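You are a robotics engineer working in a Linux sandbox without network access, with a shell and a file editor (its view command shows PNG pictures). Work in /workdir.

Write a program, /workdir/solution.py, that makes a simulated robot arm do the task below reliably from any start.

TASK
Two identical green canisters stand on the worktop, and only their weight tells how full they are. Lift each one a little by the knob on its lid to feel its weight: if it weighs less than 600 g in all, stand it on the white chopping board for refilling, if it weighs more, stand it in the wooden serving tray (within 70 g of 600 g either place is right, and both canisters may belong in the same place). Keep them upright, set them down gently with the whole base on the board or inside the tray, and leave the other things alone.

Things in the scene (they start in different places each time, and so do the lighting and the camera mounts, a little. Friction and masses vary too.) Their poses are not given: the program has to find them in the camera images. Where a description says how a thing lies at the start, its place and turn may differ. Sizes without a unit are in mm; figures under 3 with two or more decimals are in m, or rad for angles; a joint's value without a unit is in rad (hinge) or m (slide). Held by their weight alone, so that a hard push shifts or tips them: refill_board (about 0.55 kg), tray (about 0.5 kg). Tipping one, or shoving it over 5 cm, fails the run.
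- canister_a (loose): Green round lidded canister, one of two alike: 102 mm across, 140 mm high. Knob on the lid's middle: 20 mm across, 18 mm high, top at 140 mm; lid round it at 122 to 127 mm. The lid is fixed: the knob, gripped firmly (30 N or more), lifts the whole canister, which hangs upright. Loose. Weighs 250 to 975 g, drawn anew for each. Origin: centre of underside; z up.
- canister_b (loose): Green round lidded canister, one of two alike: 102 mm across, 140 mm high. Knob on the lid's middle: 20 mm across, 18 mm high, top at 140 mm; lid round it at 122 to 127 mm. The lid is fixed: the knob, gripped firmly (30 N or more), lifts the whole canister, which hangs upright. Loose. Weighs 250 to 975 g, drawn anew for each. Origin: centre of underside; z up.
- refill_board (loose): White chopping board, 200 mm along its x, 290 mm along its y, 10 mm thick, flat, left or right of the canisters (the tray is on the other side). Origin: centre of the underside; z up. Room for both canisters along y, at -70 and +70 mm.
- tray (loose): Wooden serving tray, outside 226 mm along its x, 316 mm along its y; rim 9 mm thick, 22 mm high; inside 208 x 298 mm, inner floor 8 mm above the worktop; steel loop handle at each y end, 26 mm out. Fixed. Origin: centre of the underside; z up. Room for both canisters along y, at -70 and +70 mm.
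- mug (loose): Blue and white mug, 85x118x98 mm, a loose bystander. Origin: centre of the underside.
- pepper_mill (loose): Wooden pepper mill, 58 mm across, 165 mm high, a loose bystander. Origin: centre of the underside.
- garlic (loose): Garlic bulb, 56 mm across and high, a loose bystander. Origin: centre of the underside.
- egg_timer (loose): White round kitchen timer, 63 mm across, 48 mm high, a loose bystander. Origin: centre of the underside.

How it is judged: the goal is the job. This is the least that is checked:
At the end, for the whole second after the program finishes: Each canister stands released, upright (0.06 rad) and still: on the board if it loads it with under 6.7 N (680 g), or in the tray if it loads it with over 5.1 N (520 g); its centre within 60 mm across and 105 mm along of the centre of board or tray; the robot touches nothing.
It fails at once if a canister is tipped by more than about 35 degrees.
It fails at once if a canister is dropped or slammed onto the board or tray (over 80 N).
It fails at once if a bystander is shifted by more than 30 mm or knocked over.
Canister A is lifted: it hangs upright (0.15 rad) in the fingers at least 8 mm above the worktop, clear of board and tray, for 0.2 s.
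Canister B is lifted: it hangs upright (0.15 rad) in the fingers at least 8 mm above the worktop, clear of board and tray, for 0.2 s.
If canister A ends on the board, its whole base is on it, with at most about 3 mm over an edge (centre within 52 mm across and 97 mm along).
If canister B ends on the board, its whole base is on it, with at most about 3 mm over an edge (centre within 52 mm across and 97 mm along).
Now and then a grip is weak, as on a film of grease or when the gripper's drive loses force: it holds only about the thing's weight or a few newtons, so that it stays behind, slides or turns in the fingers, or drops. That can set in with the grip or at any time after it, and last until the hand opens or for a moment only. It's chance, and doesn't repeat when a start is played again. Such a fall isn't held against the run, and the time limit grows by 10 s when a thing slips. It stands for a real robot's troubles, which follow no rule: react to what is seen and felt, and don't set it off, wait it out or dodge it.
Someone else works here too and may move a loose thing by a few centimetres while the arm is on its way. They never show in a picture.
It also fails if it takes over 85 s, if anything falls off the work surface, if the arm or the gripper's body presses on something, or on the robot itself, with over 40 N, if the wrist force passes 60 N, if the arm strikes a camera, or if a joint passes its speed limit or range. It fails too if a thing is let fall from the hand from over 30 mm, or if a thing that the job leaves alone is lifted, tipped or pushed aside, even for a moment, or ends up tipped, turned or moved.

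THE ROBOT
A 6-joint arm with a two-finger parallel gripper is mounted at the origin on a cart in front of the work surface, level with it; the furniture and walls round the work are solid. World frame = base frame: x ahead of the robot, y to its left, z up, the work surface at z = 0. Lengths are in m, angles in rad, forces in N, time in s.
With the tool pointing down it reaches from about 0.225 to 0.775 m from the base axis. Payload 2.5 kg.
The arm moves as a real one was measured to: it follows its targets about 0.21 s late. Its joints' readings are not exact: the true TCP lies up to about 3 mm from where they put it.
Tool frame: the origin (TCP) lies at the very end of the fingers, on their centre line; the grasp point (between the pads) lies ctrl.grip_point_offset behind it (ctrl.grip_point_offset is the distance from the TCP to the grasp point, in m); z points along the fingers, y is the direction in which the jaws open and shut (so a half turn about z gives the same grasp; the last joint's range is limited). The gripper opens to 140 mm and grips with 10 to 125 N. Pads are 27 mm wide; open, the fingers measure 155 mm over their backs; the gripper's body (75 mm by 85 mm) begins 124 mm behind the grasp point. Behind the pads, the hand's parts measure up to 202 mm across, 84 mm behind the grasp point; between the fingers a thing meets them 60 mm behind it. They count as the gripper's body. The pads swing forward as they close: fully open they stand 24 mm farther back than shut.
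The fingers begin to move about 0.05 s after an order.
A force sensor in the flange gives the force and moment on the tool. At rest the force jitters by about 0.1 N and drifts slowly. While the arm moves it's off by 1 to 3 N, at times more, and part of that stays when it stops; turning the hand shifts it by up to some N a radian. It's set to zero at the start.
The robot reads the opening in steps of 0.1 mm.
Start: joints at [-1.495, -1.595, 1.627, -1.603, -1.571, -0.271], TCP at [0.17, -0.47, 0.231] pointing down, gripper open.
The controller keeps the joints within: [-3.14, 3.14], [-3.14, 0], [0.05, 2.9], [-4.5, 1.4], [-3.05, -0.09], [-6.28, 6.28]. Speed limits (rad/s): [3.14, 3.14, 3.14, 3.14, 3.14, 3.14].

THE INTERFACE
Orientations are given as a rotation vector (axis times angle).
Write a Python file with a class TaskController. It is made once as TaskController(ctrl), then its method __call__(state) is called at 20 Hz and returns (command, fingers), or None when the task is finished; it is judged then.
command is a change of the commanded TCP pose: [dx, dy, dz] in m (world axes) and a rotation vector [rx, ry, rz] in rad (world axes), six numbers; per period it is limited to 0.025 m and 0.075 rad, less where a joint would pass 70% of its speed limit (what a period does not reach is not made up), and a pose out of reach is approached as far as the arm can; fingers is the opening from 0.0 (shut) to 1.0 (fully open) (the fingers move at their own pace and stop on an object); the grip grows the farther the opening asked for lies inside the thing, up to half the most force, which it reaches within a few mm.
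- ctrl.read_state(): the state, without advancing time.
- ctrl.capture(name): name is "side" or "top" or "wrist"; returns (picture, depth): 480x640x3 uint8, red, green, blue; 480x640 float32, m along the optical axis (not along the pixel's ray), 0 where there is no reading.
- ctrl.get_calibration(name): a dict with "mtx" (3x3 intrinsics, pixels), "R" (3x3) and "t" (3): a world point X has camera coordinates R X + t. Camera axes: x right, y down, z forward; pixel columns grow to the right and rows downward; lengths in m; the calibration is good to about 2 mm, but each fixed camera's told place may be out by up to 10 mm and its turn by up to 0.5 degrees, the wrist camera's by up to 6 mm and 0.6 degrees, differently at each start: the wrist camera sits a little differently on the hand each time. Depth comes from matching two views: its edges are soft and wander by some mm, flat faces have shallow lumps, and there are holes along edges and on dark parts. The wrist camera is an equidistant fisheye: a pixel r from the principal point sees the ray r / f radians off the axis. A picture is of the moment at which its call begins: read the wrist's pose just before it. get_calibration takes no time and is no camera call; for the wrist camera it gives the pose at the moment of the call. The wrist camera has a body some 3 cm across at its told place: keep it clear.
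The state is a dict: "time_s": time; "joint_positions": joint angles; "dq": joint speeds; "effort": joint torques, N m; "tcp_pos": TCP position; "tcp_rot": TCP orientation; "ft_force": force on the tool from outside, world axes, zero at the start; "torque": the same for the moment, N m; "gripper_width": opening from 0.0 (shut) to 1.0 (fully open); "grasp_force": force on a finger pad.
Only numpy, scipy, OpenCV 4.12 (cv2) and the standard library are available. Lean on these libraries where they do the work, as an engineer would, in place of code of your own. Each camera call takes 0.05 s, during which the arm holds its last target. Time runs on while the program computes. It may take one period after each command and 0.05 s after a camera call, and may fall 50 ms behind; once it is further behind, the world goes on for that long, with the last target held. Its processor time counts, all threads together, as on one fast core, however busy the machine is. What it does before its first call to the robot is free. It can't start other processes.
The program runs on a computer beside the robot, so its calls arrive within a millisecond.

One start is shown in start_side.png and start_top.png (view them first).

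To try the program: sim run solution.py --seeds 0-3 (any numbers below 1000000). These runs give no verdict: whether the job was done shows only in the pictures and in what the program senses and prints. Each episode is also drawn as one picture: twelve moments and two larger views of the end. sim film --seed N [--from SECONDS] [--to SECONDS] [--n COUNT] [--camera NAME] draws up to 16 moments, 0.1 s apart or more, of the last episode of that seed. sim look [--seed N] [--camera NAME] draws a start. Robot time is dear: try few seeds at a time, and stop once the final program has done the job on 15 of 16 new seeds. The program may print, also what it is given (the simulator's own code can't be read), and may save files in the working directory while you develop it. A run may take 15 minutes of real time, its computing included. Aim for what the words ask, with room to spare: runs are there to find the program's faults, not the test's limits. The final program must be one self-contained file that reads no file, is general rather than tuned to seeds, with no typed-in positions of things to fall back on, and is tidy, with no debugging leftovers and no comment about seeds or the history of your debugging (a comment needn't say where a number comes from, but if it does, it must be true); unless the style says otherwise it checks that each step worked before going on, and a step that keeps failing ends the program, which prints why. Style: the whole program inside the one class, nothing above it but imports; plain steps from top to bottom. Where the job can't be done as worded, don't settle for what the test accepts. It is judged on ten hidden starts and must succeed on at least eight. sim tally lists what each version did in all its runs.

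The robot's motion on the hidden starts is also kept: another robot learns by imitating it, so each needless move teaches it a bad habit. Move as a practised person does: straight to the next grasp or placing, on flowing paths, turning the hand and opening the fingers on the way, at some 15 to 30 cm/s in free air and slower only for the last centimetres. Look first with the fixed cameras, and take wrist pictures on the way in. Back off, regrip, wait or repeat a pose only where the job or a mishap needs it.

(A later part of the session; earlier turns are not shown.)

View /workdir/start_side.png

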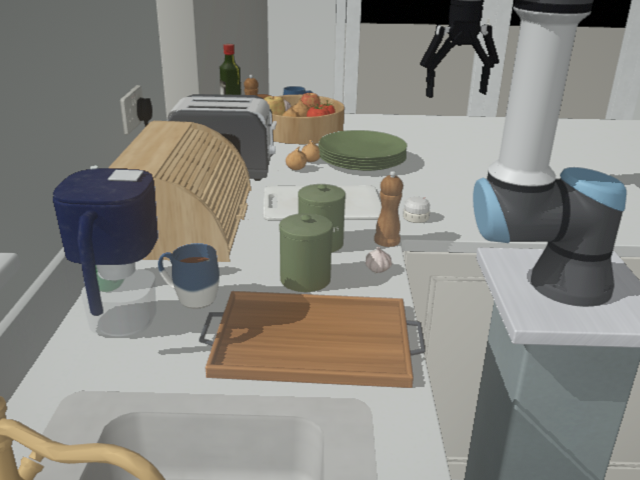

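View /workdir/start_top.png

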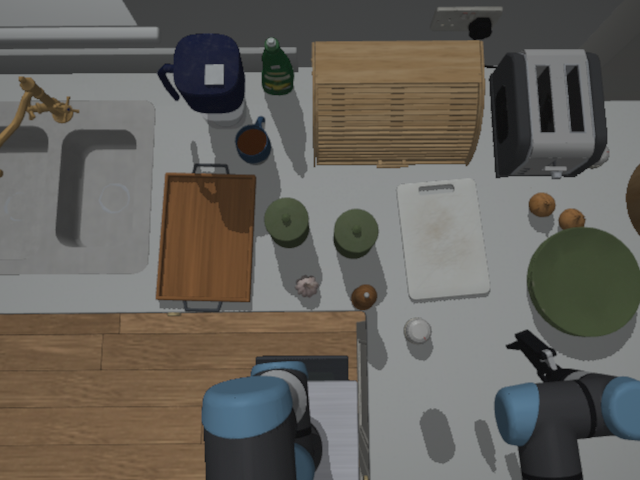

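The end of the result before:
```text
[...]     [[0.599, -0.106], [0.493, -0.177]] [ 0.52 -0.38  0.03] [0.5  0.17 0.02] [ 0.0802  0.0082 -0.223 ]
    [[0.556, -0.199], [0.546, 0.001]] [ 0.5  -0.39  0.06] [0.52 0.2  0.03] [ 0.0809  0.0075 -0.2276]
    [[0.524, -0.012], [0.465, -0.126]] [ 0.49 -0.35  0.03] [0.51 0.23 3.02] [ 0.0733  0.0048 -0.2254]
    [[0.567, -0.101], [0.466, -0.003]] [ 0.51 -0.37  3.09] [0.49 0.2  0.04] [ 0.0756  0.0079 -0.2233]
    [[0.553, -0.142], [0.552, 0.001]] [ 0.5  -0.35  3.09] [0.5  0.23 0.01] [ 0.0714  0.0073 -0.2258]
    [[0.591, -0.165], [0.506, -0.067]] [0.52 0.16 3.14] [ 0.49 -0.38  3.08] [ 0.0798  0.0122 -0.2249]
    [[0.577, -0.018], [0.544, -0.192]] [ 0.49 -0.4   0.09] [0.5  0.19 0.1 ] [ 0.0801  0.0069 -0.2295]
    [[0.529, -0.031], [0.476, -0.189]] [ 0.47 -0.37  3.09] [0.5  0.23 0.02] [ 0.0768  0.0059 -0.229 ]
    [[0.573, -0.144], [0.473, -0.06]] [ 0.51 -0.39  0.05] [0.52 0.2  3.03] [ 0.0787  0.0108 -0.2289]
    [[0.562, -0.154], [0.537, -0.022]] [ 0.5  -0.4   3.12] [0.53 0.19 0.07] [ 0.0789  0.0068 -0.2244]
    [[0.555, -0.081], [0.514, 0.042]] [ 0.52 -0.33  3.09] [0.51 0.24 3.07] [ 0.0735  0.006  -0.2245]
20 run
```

```bash
cd /workdir; sim run solution.py --seeds 34,100-107 | grep -v printed | cut -c1-260
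```

```text
seed 34: ran (16.4 s)
  peaks (forces smoothed over 0.04 s; joint_speed as a share of its limit): {'wrist_N': 14.58, 'joint_speed': 0.19}
    The canister weighs 360 g: it goes to the board.
    The canister weighs 551 g: it goes to the board.
    Done: both canisters stand in their places.
seed 100: ran (16.7 s, 0.05 s of it while the program computed)
  peaks (forces smoothed over 0.04 s; joint_speed as a share of its limit): {'wrist_N': 11.25, 'joint_speed': 0.19}
    The canister weighs 268 g: it goes to the board.
    The canister weighs 915 g: it goes to the tray.
    Done: both canisters stand in their places.
seed 101: ran (15.31 s, 0.06 s of it while the program computed)
  peaks (forces smoothed over 0.04 s; joint_speed as a share of its limit): {'wrist_N': 9.44, 'joint_speed': 0.2}
    The canister weighs 503 g: it goes to the board.
    The canister weighs 716 g: it goes to the tray.
    Done: both canisters stand in their places.
seed 102: ran (16.41 s, 0.06 s of it while the program computed)
  peaks (forces smoothed over 0.04 s; joint_speed as a share of its limit): {'wrist_N': 8.47, 'joint_speed': 0.21}; upsets: ['canister_a was moved 26 mm at 1.9 s']
    The canister weighs 737 g: it goes to the tray.
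    The canister weighs 299 g: it goes to the board.
    Done: both canisters stand in their places.
seed 103: ran (16.35 s)
  peaks (forces smoothed over 0.04 s; joint_speed as a share of its limit): {'wrist_N': 12.59, 'joint_speed': 0.2}; upsets: ['canister_a was moved 18 mm at 1.8 s']
    The canister weighs 564 g: it goes to the board.
    The canister weighs 379 g: it goes to the board.
    Done: both canisters stand in their places.
seed 104: ran (16.7 s)
  peaks (forces smoothed over 0.04 s; joint_speed as a share of its limit): {'wrist_N': 10.53, 'joint_speed': 0.22}
    The canister weighs 943 g: it goes to the tray.
    The canister weighs 536 g: it goes to the board.
    Done: both canisters stand in their places.
seed 105: ran (17.25 s)
  peaks (forces smoothed over 0.04 s; joint_speed as a share of its limit): {'wrist_N': 9.28, 'joint_speed': 0.19}; upsets: ['canister_a was moved 29 mm at 2.2 s']
    The canister weighs 603 g: it goes to the tray.
    The canister weighs 685 g: it goes to the tray.
    Done: both canisters stand in their places.
seed 106: ran (16.75 s)
  peaks (forces smoothed over 0.04 s; joint_speed as a share of its limit): {'wrist_N': 12.18, 'joint_speed': 0.22}
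    The canister weighs 877 g: it goes to the tray.
    The canister weighs 669 g: it goes to the tray.
    Done: both canisters stand in their places.
seed 107: ran (15.4 s)
  peaks (forces smoothed over 0.04 s; joint_speed as a share of its limit): {'wrist_N': 10.41, 'joint_speed': 0.21}
    The canister weighs 300 g: it goes to the board.
    The canister weighs 873 g: it goes to the tray.
    Done: both canisters stand in their places.
seed 34 drawn, picture: /workdir/pics/film_62_34.png
seed 100 drawn, picture: /workdir/pics/film_62_100.png
seed 101 drawn, picture: /workdir/pics/film_62_101.png
seed 102 drawn, picture: /workdir/pics/film_62_102.png
seed 103 drawn, picture: /workdir/pics/film_62_103.png
seed 104 drawn, picture: /workdir/pics/film_62_104.png
seed 105 drawn, picture: /workdir/pics/film_62_105.png
seed 106 drawn, picture: /workdir/pics/film_62_106.png
seed 107 drawn, picture: /workdir/pics/film_62_107.png
9 run
```

```bash
cd /workdir; sim run solution.py --seeds 108-114 | grep -v -e printed -e drawn | cut -c1-260; sim tally | tail -7; python3 - <<'E'
import cv2,glob,numpy as np
T=[]
for s in [34]+list(range(100,115)):
    f=sorted(glob.glob(f'pics/film_*_{s}.png'))[-1];im=cv2.imread(f)[675:];o=np.hstack([im[:,:600],im[60:,600:][:330].repeat(1,0)[np.linspace(0,329,450).astype(int)]]) if 0 else im
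    o=cv2.resize(o,None,fx=.55,fy=.55,interpolation=cv2.INTER_AREA);cv2.putText(o,str(s),(280,25),0,.7,(0,0,255),2);T.append(o)
T+= [T[0]*0]*2
cv2.imwrite('m.png',np.vstack([np.hstack(T[i:i+3]) for i in range(0,18,3)]))
E
```

View /workdir/m.png

```text
seed 108: ran (18.95 s)
  peaks (forces smoothed over 0.04 s; joint_speed as a share of its limit): {'wrist_N': 24.95, 'joint_speed': 0.21}; upsets: ['canister_a was moved 27 mm at 1.9 s']
    Mishap: the knob slipped out of the fingers.
    The canister weighs 977 g: it goes to the tray.
    The canister weighs 674 g: it goes to the tray.
    Done: both canisters stand in their places.
seed 109: ran (16.25 s)
  peaks (forces smoothed over 0.04 s; joint_speed as a share of its limit): {'wrist_N': 10.37, 'joint_speed': 0.2}
    The canister weighs 576 g: it goes to the board.
    The canister weighs 347 g: it goes to the board.
    Done: both canisters stand in their places.
seed 110: ran (16.1 s)
  peaks (forces smoothed over 0.04 s; joint_speed as a share of its limit): {'wrist_N': 15.35, 'joint_speed': 0.21}
    The canister weighs 748 g: it goes to the tray.
    The canister weighs 766 g: it goes to the tray.
    Done: both canisters stand in their places.
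seed 111: ran (15.3 s, 0.05 s of it while the program computed)
  peaks (forces smoothed over 0.04 s; joint_speed as a share of its limit): {'wrist_N': 8.56, 'joint_speed': 0.2}
    The canister weighs 413 g: it goes to the board.
    The canister weighs 794 g: it goes to the tray.
    Done: both canisters stand in their places.
seed 112: ran (16.8 s)
  peaks (forces smoothed over 0.04 s; joint_speed as a share of its limit): {'wrist_N': 13.74, 'joint_speed': 0.2}
    The canister weighs 775 g: it goes to the tray.
    The canister weighs 416 g: it goes to the board.
    Done: both canisters stand in their places.
seed 113: ran (15.6 s)
  peaks (forces smoothed over 0.04 s; joint_speed as a share of its limit): {'wrist_N': 10.18, 'joint_speed': 0.2}
    The canister weighs 262 g: it goes to the board.
    The canister weighs 843 g: it goes to the tray.
    Done: both canisters stand in their places.
seed 114: ran (15.05 s)
  peaks (forces smoothed over 0.04 s; joint_speed as a share of its limit): {'wrist_N': 9.81, 'joint_speed': 0.2}
    The canister weighs 306 g: it goes to the board.
    The canister weighs 929 g: it goes to the tray.
    Done: both canisters stand in their places.
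7 run
version 3, dev.py: 3 runs, on seeds 0-2; peak wrist force 12 N, highest fall 0 mm, largest shift of a thing to be left alone 0 mm
version 4, dev.py: 4 runs, on seeds 3-6; peak wrist force 14 N, highest fall 0 mm, largest shift of a thing to be left alone 0 mm
version 5, dev.py: 8 runs, on seeds 7-14; peak wrist force 20 N, highest fall 12 mm, largest shift of a thing to be left alone 1 mm
version 6, dev.py: 4 runs, on seeds 7-8,12,14; peak wrist force 10 N, highest fall 19 mm, largest shift of a thing to be left alone 32 mm
version 7, dev.py: 3 runs, on seeds 7,12,14; peak wrist force 12 N, highest fall 8 mm, largest shift of a thing to be left alone 12 mm
version 8, dev.py: 20 runs, on seeds 20-39; peak wrist force 0 N, highest fall 0 mm, largest shift of a thing to be left alone 1 mm
version 9, solution.py as it stands: 16 runs, on seeds 34,100-114; peak wrist force 25 N, highest fall 0 mm, largest shift of a thing to be left alone 1 mm
```

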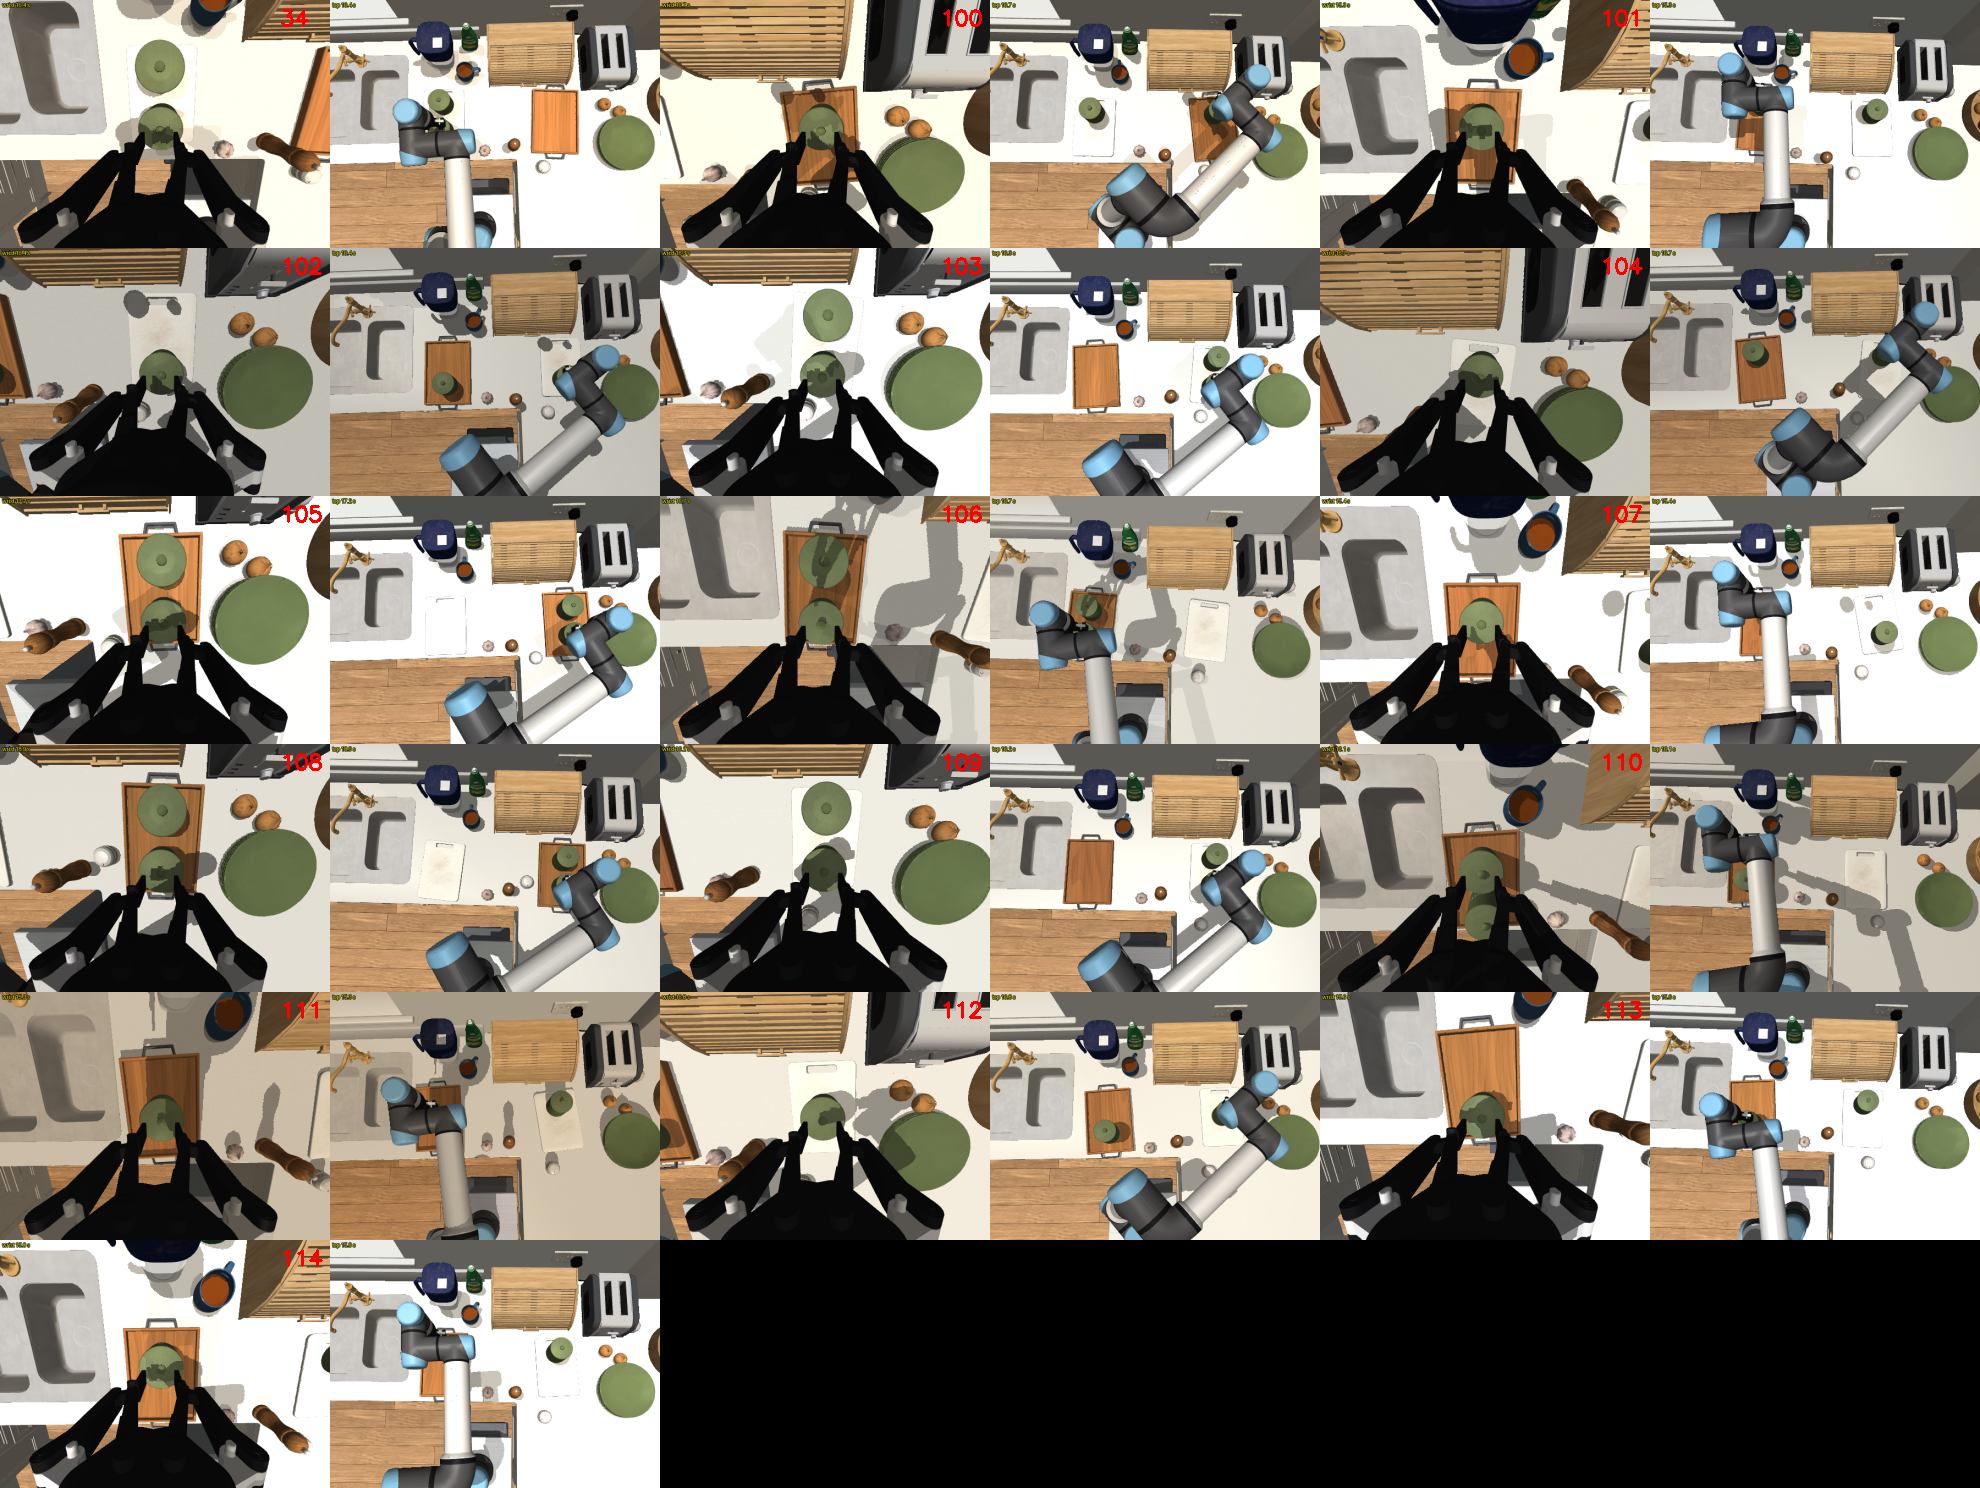

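```bash
cd /workdir; sed -n 132,420p solution.py; rm -rf data __pycache__ an*.py dbg.py dev.py ed.py inject.py off.py pl.py pr.py probe*.py replay.py tail.py m.png; ls; grep -n -i -e seed -e debug solution.py
```

```text
    def grip(self):
        self.fingers = self.SHUT
        for _ in range(12):
            yield self.hold()
            if self.state["grasp_force"] > 40 and self.is_holding():
                return None
        return "the grip was not firm"

    def lift(self, canister):
        """Lifts the canister a little, and brings it upright if it was leaning."""
        hanging = np.r_[self.aim[:3] + self.LIFT * self.UP, 0, 0, 0]
        if np.linalg.norm(self.aim[3:]) > 0.01:
            hanging[:3] += self.LID_HEIGHT * (self.UP - canister.axis)
        for command in self.travel(lambda: hanging):
            yield command
            if not self.is_holding():
                return "the knob slipped out of the fingers"
        return None

    def weigh(self, canister, other):
        """Reads the hanging canister's weight, and decides by it where the canister belongs."""
        loads = deque(maxlen=4)
        for _ in range(40):
            yield self.hold()
            if not self.is_holding():
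                return "the knob slipped out of the fingers"
            loads.append(self.load())
            steady = len(loads) == loads.maxlen and np.ptp(loads) < 0.25
            if steady:
                break

        self.look(canister, other)
        if canister.to_hand[2] > self.TIP_GAP + 0.0035 or self.state["grasp_force"] < 30:
            yield from self.set_down()
            return "the grip was giving way"
        if not steady:
            yield from self.set_down()
            return "the weight could not be read"

        grams = (loads[-1] + loads[-2]) / 2 / 9.81 * 1000
        canister.place = self.board if grams < self.LIMIT_GRAMS else self.tray
        print(f"The canister weighs {grams:.0f} g: it goes to the {canister.place.name}.")
        return None

    def choose_spot(self, canister, other):
        """Picks the free spot with the shortest way to it, leaving room for the other canister."""
        place = canister.place
        if other.place is place:
            x, y, heading = place.pose
            taken = (other.lid[:2] - [x, y]) @ [np.cos(heading), np.sin(heading)]
            spots = [np.clip(taken - np.copysign(2 * self.SPOT, taken), -0.085, 0.085)]
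        elif other.place is None:
            spots = [-self.SPOT, self.SPOT]
        else:
            spots = [-self.SPOT, 0.0, self.SPOT]
        hang, obstacles = self.hang(canister), self.obstacles(canister, other)
        costs = [self.plan(self.spot_position(place, spot) + hang, obstacles).cost for spot in spots]
        canister.spot = spots[np.argmin(costs)]

    def carry(self, canister, other):
        """Carries the canister to just over its spot, following the place with the wrist camera."""
        def over_spot():
            spot = self.spot_position(canister.place, canister.spot)
            return np.r_[spot + self.hang(canister) + 0.002 * self.UP, 0, 0, 0]

        for command in self.travel(over_spot, canister, other, settle=False):
            yield command
            if not self.is_holding():
                return "the canister fell out of the fingers"
        return None

    def set_down(self):
        """Creeps down until the surface takes the canister's weight."""
        while self.aim[2] > self.worktop + self.LID_HEIGHT - 0.008:
            self.aim[2] -= self.CREEP * self.PERIOD
            yield self.hold()
            if not self.is_holding():
                return "the canister fell out of the fingers"
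            if self.load() < 1.2:
                self.stop_here()
                return None
        raise RuntimeError("the canister met no surface on its way down")

    def release(self):
        self.fingers = self.OPEN
        for _ in range(30):
            yield self.hold()
            if self.state["gripper_width"] > self.OPEN - 0.08:
                return
        raise RuntimeError("the fingers do not open")

    def withdraw(self):
        clear = self.aim + [0, 0, 0.05, 0, 0, 0]
        yield from self.travel(lambda: clear)

    def is_in_place(self, canister):
        if canister.place is None or canister.missed:
            return False
        base = canister.lid - self.LID_HEIGHT * canister.axis
        off = base - self.spot_position(canister.place, canister.spot)
        return np.hypot(*off[:2]) < 0.015 and abs(off[2]) < 0.005 and canister.axis[2] > np.cos(0.06)

    def spot_position(self, place, spot):
        x, y, heading = place.pose
        return np.array([x + spot * np.cos(heading), y + spot * np.sin(heading),
                         self.worktop + place.floor])

    # ---------------------------------------------------------------- feeling

    def forearm_load(self):
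        """Weight borne by the forearm's end, from the torques at its two joints.

        Unlike the flange sensor, whose zero shifts with every move, it holds from pose to pose.
        """
        angle, torque = self.state["joint_positions"], self.state["effort"]
        return (torque[3] - torque[2]) / (self.FOREARM * np.cos(angle[1] + angle[2]))

    def load(self):
        return self.forearm_load() - self.empty_load

    def is_holding(self):
        return self.fingers == self.SHUT and 0.03 < self.state["gripper_width"] < 0.2

    def hang(self, canister):
        """Where the TCP is from the held canister's base, its lowest edge counting for height."""
        sag = self.RADIUS * max(np.hypot(*canister.axis[:2]) - 0.02, 0)
        return canister.to_hand + (self.LID_HEIGHT + sag) * self.UP

    def distance_to(self, pose):
        return np.linalg.norm(pose[:3] - self.state["tcp_pos"])

    # ---------------------------------------------------------------- moving

    def take_over_arm(self):
        turn = Rotation.from_rotvec(self.state["tcp_rot"]) * self.DOWN.inv()
        self.aim = np.r_[self.state["tcp_pos"], turn.as_rotvec()]
        self.commanded = self.aim.copy()
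        self.recent_aims = deque([self.aim.copy()] * 10, maxlen=10)
        self.fingers = self.OPEN
        self.empty_load = self.forearm_load()

    def command(self):
        """One period's command. It follows the mean of the recent aims, which rounds corners."""
        change = np.mean(self.recent_aims, axis=0) - self.commanded
        change /= max(1, np.linalg.norm(change[:3]) / 0.0245, np.linalg.norm(change[3:]) / 0.07)
        before = Rotation.from_rotvec(self.commanded[3:])
        self.commanded = self.commanded + change
        turn = Rotation.from_rotvec(self.commanded[3:]) * before.inv()
        return np.r_[change[:3], turn.as_rotvec()], self.fingers

    def hold(self):
        """One period's command with the aim left where it is."""
        self.recent_aims.extend([self.aim.copy()] * 2)
        return self.command()

    def stop_here(self):
        """Takes back the part of the descent that the lagging arm has not made yet."""
        self.aim[2] = self.state["tcp_pos"][2]
        self.recent_aims.extend([self.aim.copy()] * self.recent_aims.maxlen)

    def travel(self, goal_pose, canister=None, other=None, settle=True):
        """Moves to a goal that may shift on the way.

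        Given the canisters, it watches the scene with the wrist camera and takes an arched
        route clear of everything; otherwise it goes straight.
        """
        began = clock = self.ctrl.read_state()["time_s"]
        tick = self.PERIOD / 2
        speed, planned_for = 0.0, np.inf
        while clock < began + self.PATIENCE:
            goal = goal_pose()
            scene = np.r_[goal[:3], other.lid if other else []]
            if np.max(np.abs(scene - planned_for)) > 0.008:
                route = self.plan(goal[:3], self.obstacles(canister, other) if other else None)
                planned_for, done, first_turn = scene, 0.0, self.aim[3:].copy()

            # The period lost to a picture is made up half before and half after it.
            now = self.ctrl.read_state()["time_s"]
            interval = 0.22 if self.distance_to(goal) < 0.15 else 0.45
            picture_due = other is not None and now + self.PERIOD > self.looked_at + interval
            until = now + self.PERIOD + (tick if picture_due else 0)
            for _ in range(min(round((until - clock) / tick), 3)):
                braked = np.sqrt(2 * self.BRAKING * max(route.length - done - 0.003, 0))
                speed = min(speed + self.ACCELERATION * tick, self.SPEED, braked + self.CREEP)
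                done = min(done + speed * tick, route.length)
                share = done / route.length
                point = [np.interp(done, route.distances, column) for column in route.points.T]
                self.aim = np.r_[point + share * (goal[:3] - route.points[-1]),
                                 first_turn + min(1.2 * share, 1) * (goal[3:] - first_turn)]
                self.recent_aims.append(self.aim.copy())
            clock = until

            yield self.command()
            at_rest = self.distance_to(goal) < 0.002 and np.abs(self.state["dq"]).max() < 0.03
            if done == route.length and (at_rest or not settle):
                return
            if picture_due:
                self.look(canister, other)
        raise RuntimeError("the arm does not get to its goal")

    def obstacles(self, canister, other):
        """Rows of x, y and the least TCP height at which that point may be passed over."""
        angles = np.linspace(0, 2 * np.pi, 40)
        outline = np.c_[np.cos(angles), np.sin(angles), 0 * angles]
        top = other.lid + (self.HEIGHT - self.LID_HEIGHT) * self.UP
        points = np.vstack([self.clutter, self.clutter_among(self.last_view),
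                            top, top + self.RADIUS * outline])
        below_hand = self.hang(canister)[2] if self.is_holding() else 0.0
        return points + (below_hand + self.CLEARANCE) * self.UP

    def plan(self, goal, obstacles):
        """The best of a few gently bent routes, each a taut string over what lies beneath it."""
        start = self.aim[:3]
        if obstacles is None:
            return self.route_through(np.array([start, goal]))

        share = (1 - np.cos(np.linspace(0, np.pi, 41))) / 2
        way = goal[:2] - start[:2]
        span = np.linalg.norm(way)
        from_end = np.minimum(np.minimum(share, 1 - share) * span / 0.025, 1)
        rise = self.CARRY_ARCH if self.is_holding() else self.ARCH
        arch = goal[2] + rise * np.sqrt(1 - (1 - from_end) ** 2)
        arch[0] = start[2]

        # Things that stand close to either end only count if the route comes closer still.
        to_ends = cdist(obstacles[:, :2], [start[:2], goal[:2]])
        relevant = (to_ends.sum(axis=1) < 1.3 * span + 0.16) & (obstacles[:, 2] > goal[2])
        obstacles = obstacles[relevant]
        berth = np.clip(to_ends[relevant].min(axis=1) - 0.003,
                        self.RADIUS + 0.003, self.RADIUS + self.CLEARANCE)

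        routes = []
        for bend in (0, 0.08, -0.08, 0.16, -0.16, 0.25, -0.25):
            track = (start[:2] + np.outer(share, way)
                     + np.outer(4 * bend * share * (1 - share), [-way[1], way[0]]))
            beneath = cdist(track, obstacles[:, :2]) < berth
            least = np.maximum(arch, (beneath * obstacles[:, 2]).max(axis=1, initial=0))
            hull = ConvexHull(np.vstack([np.c_[share, least], [[0, -1], [1, -1]]]))
            corners = np.sort(hull.vertices)[:-2]
            heights = np.interp(share, share[corners], least[corners])
            route = self.route_through(np.vstack([start, np.c_[track, heights], goal]))
            route.cost = route.length + heights.max() + 0.6 * abs(bend) * span
            routes.append(route)
        return min(routes, key=lambda route: route.cost)

    @staticmethod
    def route_through(points):
        distances = np.r_[0, np.cumsum(np.linalg.norm(np.diff(points, axis=0), axis=1) + 1e-7)]
        return SimpleNamespace(points=points, distances=distances, length=distances[-1])

    # ---------------------------------------------------------------- seeing

    def survey(self):
        """Finds the canisters, the board, the tray and all else in a picture from above."""
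        lens = self.ctrl.get_calibration("top")
        picture, depth = self.ctrl.capture("top")
        v, u = np.indices(depth.shape)
        rays = np.dstack([u, v, np.ones_like(u)]) @ np.linalg.inv(lens["mtx"]).T
        known = (depth > 0).astype(np.float32)
        depth = cv2.blur(depth, (3, 3)) / np.maximum(cv2.blur(known, (3, 3)), 0.01)
        eye = -lens["t"] @ lens["R"]
        points = (rays * depth[..., None]) @ lens["R"]
        level, height = self.find_worktop(points[::8, ::8].reshape(-1, 3) + eye, eye)
        points = points @ level.T + eye - height * self.UP
        self.worktop = 0.0

        z = points[..., 2]
        in_reach = (depth > 0) & (np.linalg.norm(points[..., :2], axis=2) < 0.85) & (points[..., 0] > 0.2)
        green, wooden = self.colour_masks(picture, in_reach & (np.abs(z) < 0.003))

        lids = in_reach & green & (np.abs(z - self.LID_HEIGHT) < 0.018)
        self.canisters = []
        for blob in self.blobs(lids, 5):
            centre, radius = cv2.minEnclosingCircle(points[blob][:, :2].astype(np.float32))
            if abs(radius - self.RADIUS) < 0.012 and blob.sum() > 800:
                self.canisters.append(SimpleNamespace(
                    lid=np.r_[centre, self.LID_HEIGHT], axis=self.UP, to_hand=None, missed=0,
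                    place=None, spot=None))
        if len(self.canisters) != 2:
            raise RuntimeError(f"{len(self.canisters)} canisters seen instead of two")

        low = in_reach & (z > -0.01) & (z < 0.03)
        smooth_z = cv2.medianBlur(z.astype(np.float32), 5)
        self.tray = self.find_place("tray", (0.316, 0.226), 0.008, points, low & wooden)
        self.board = self.find_place("board", (0.290, 0.200), 0.010, points,
                                     low & ~wooden & (smooth_z > 0.005))

        hand = np.linalg.norm(points[..., :2] - self.aim[:2], axis=2) < 0.18
        solid = cv2.erode(known, np.ones((3, 3))) > 0
pics
solution.py
start_side.png
start_top.png
```

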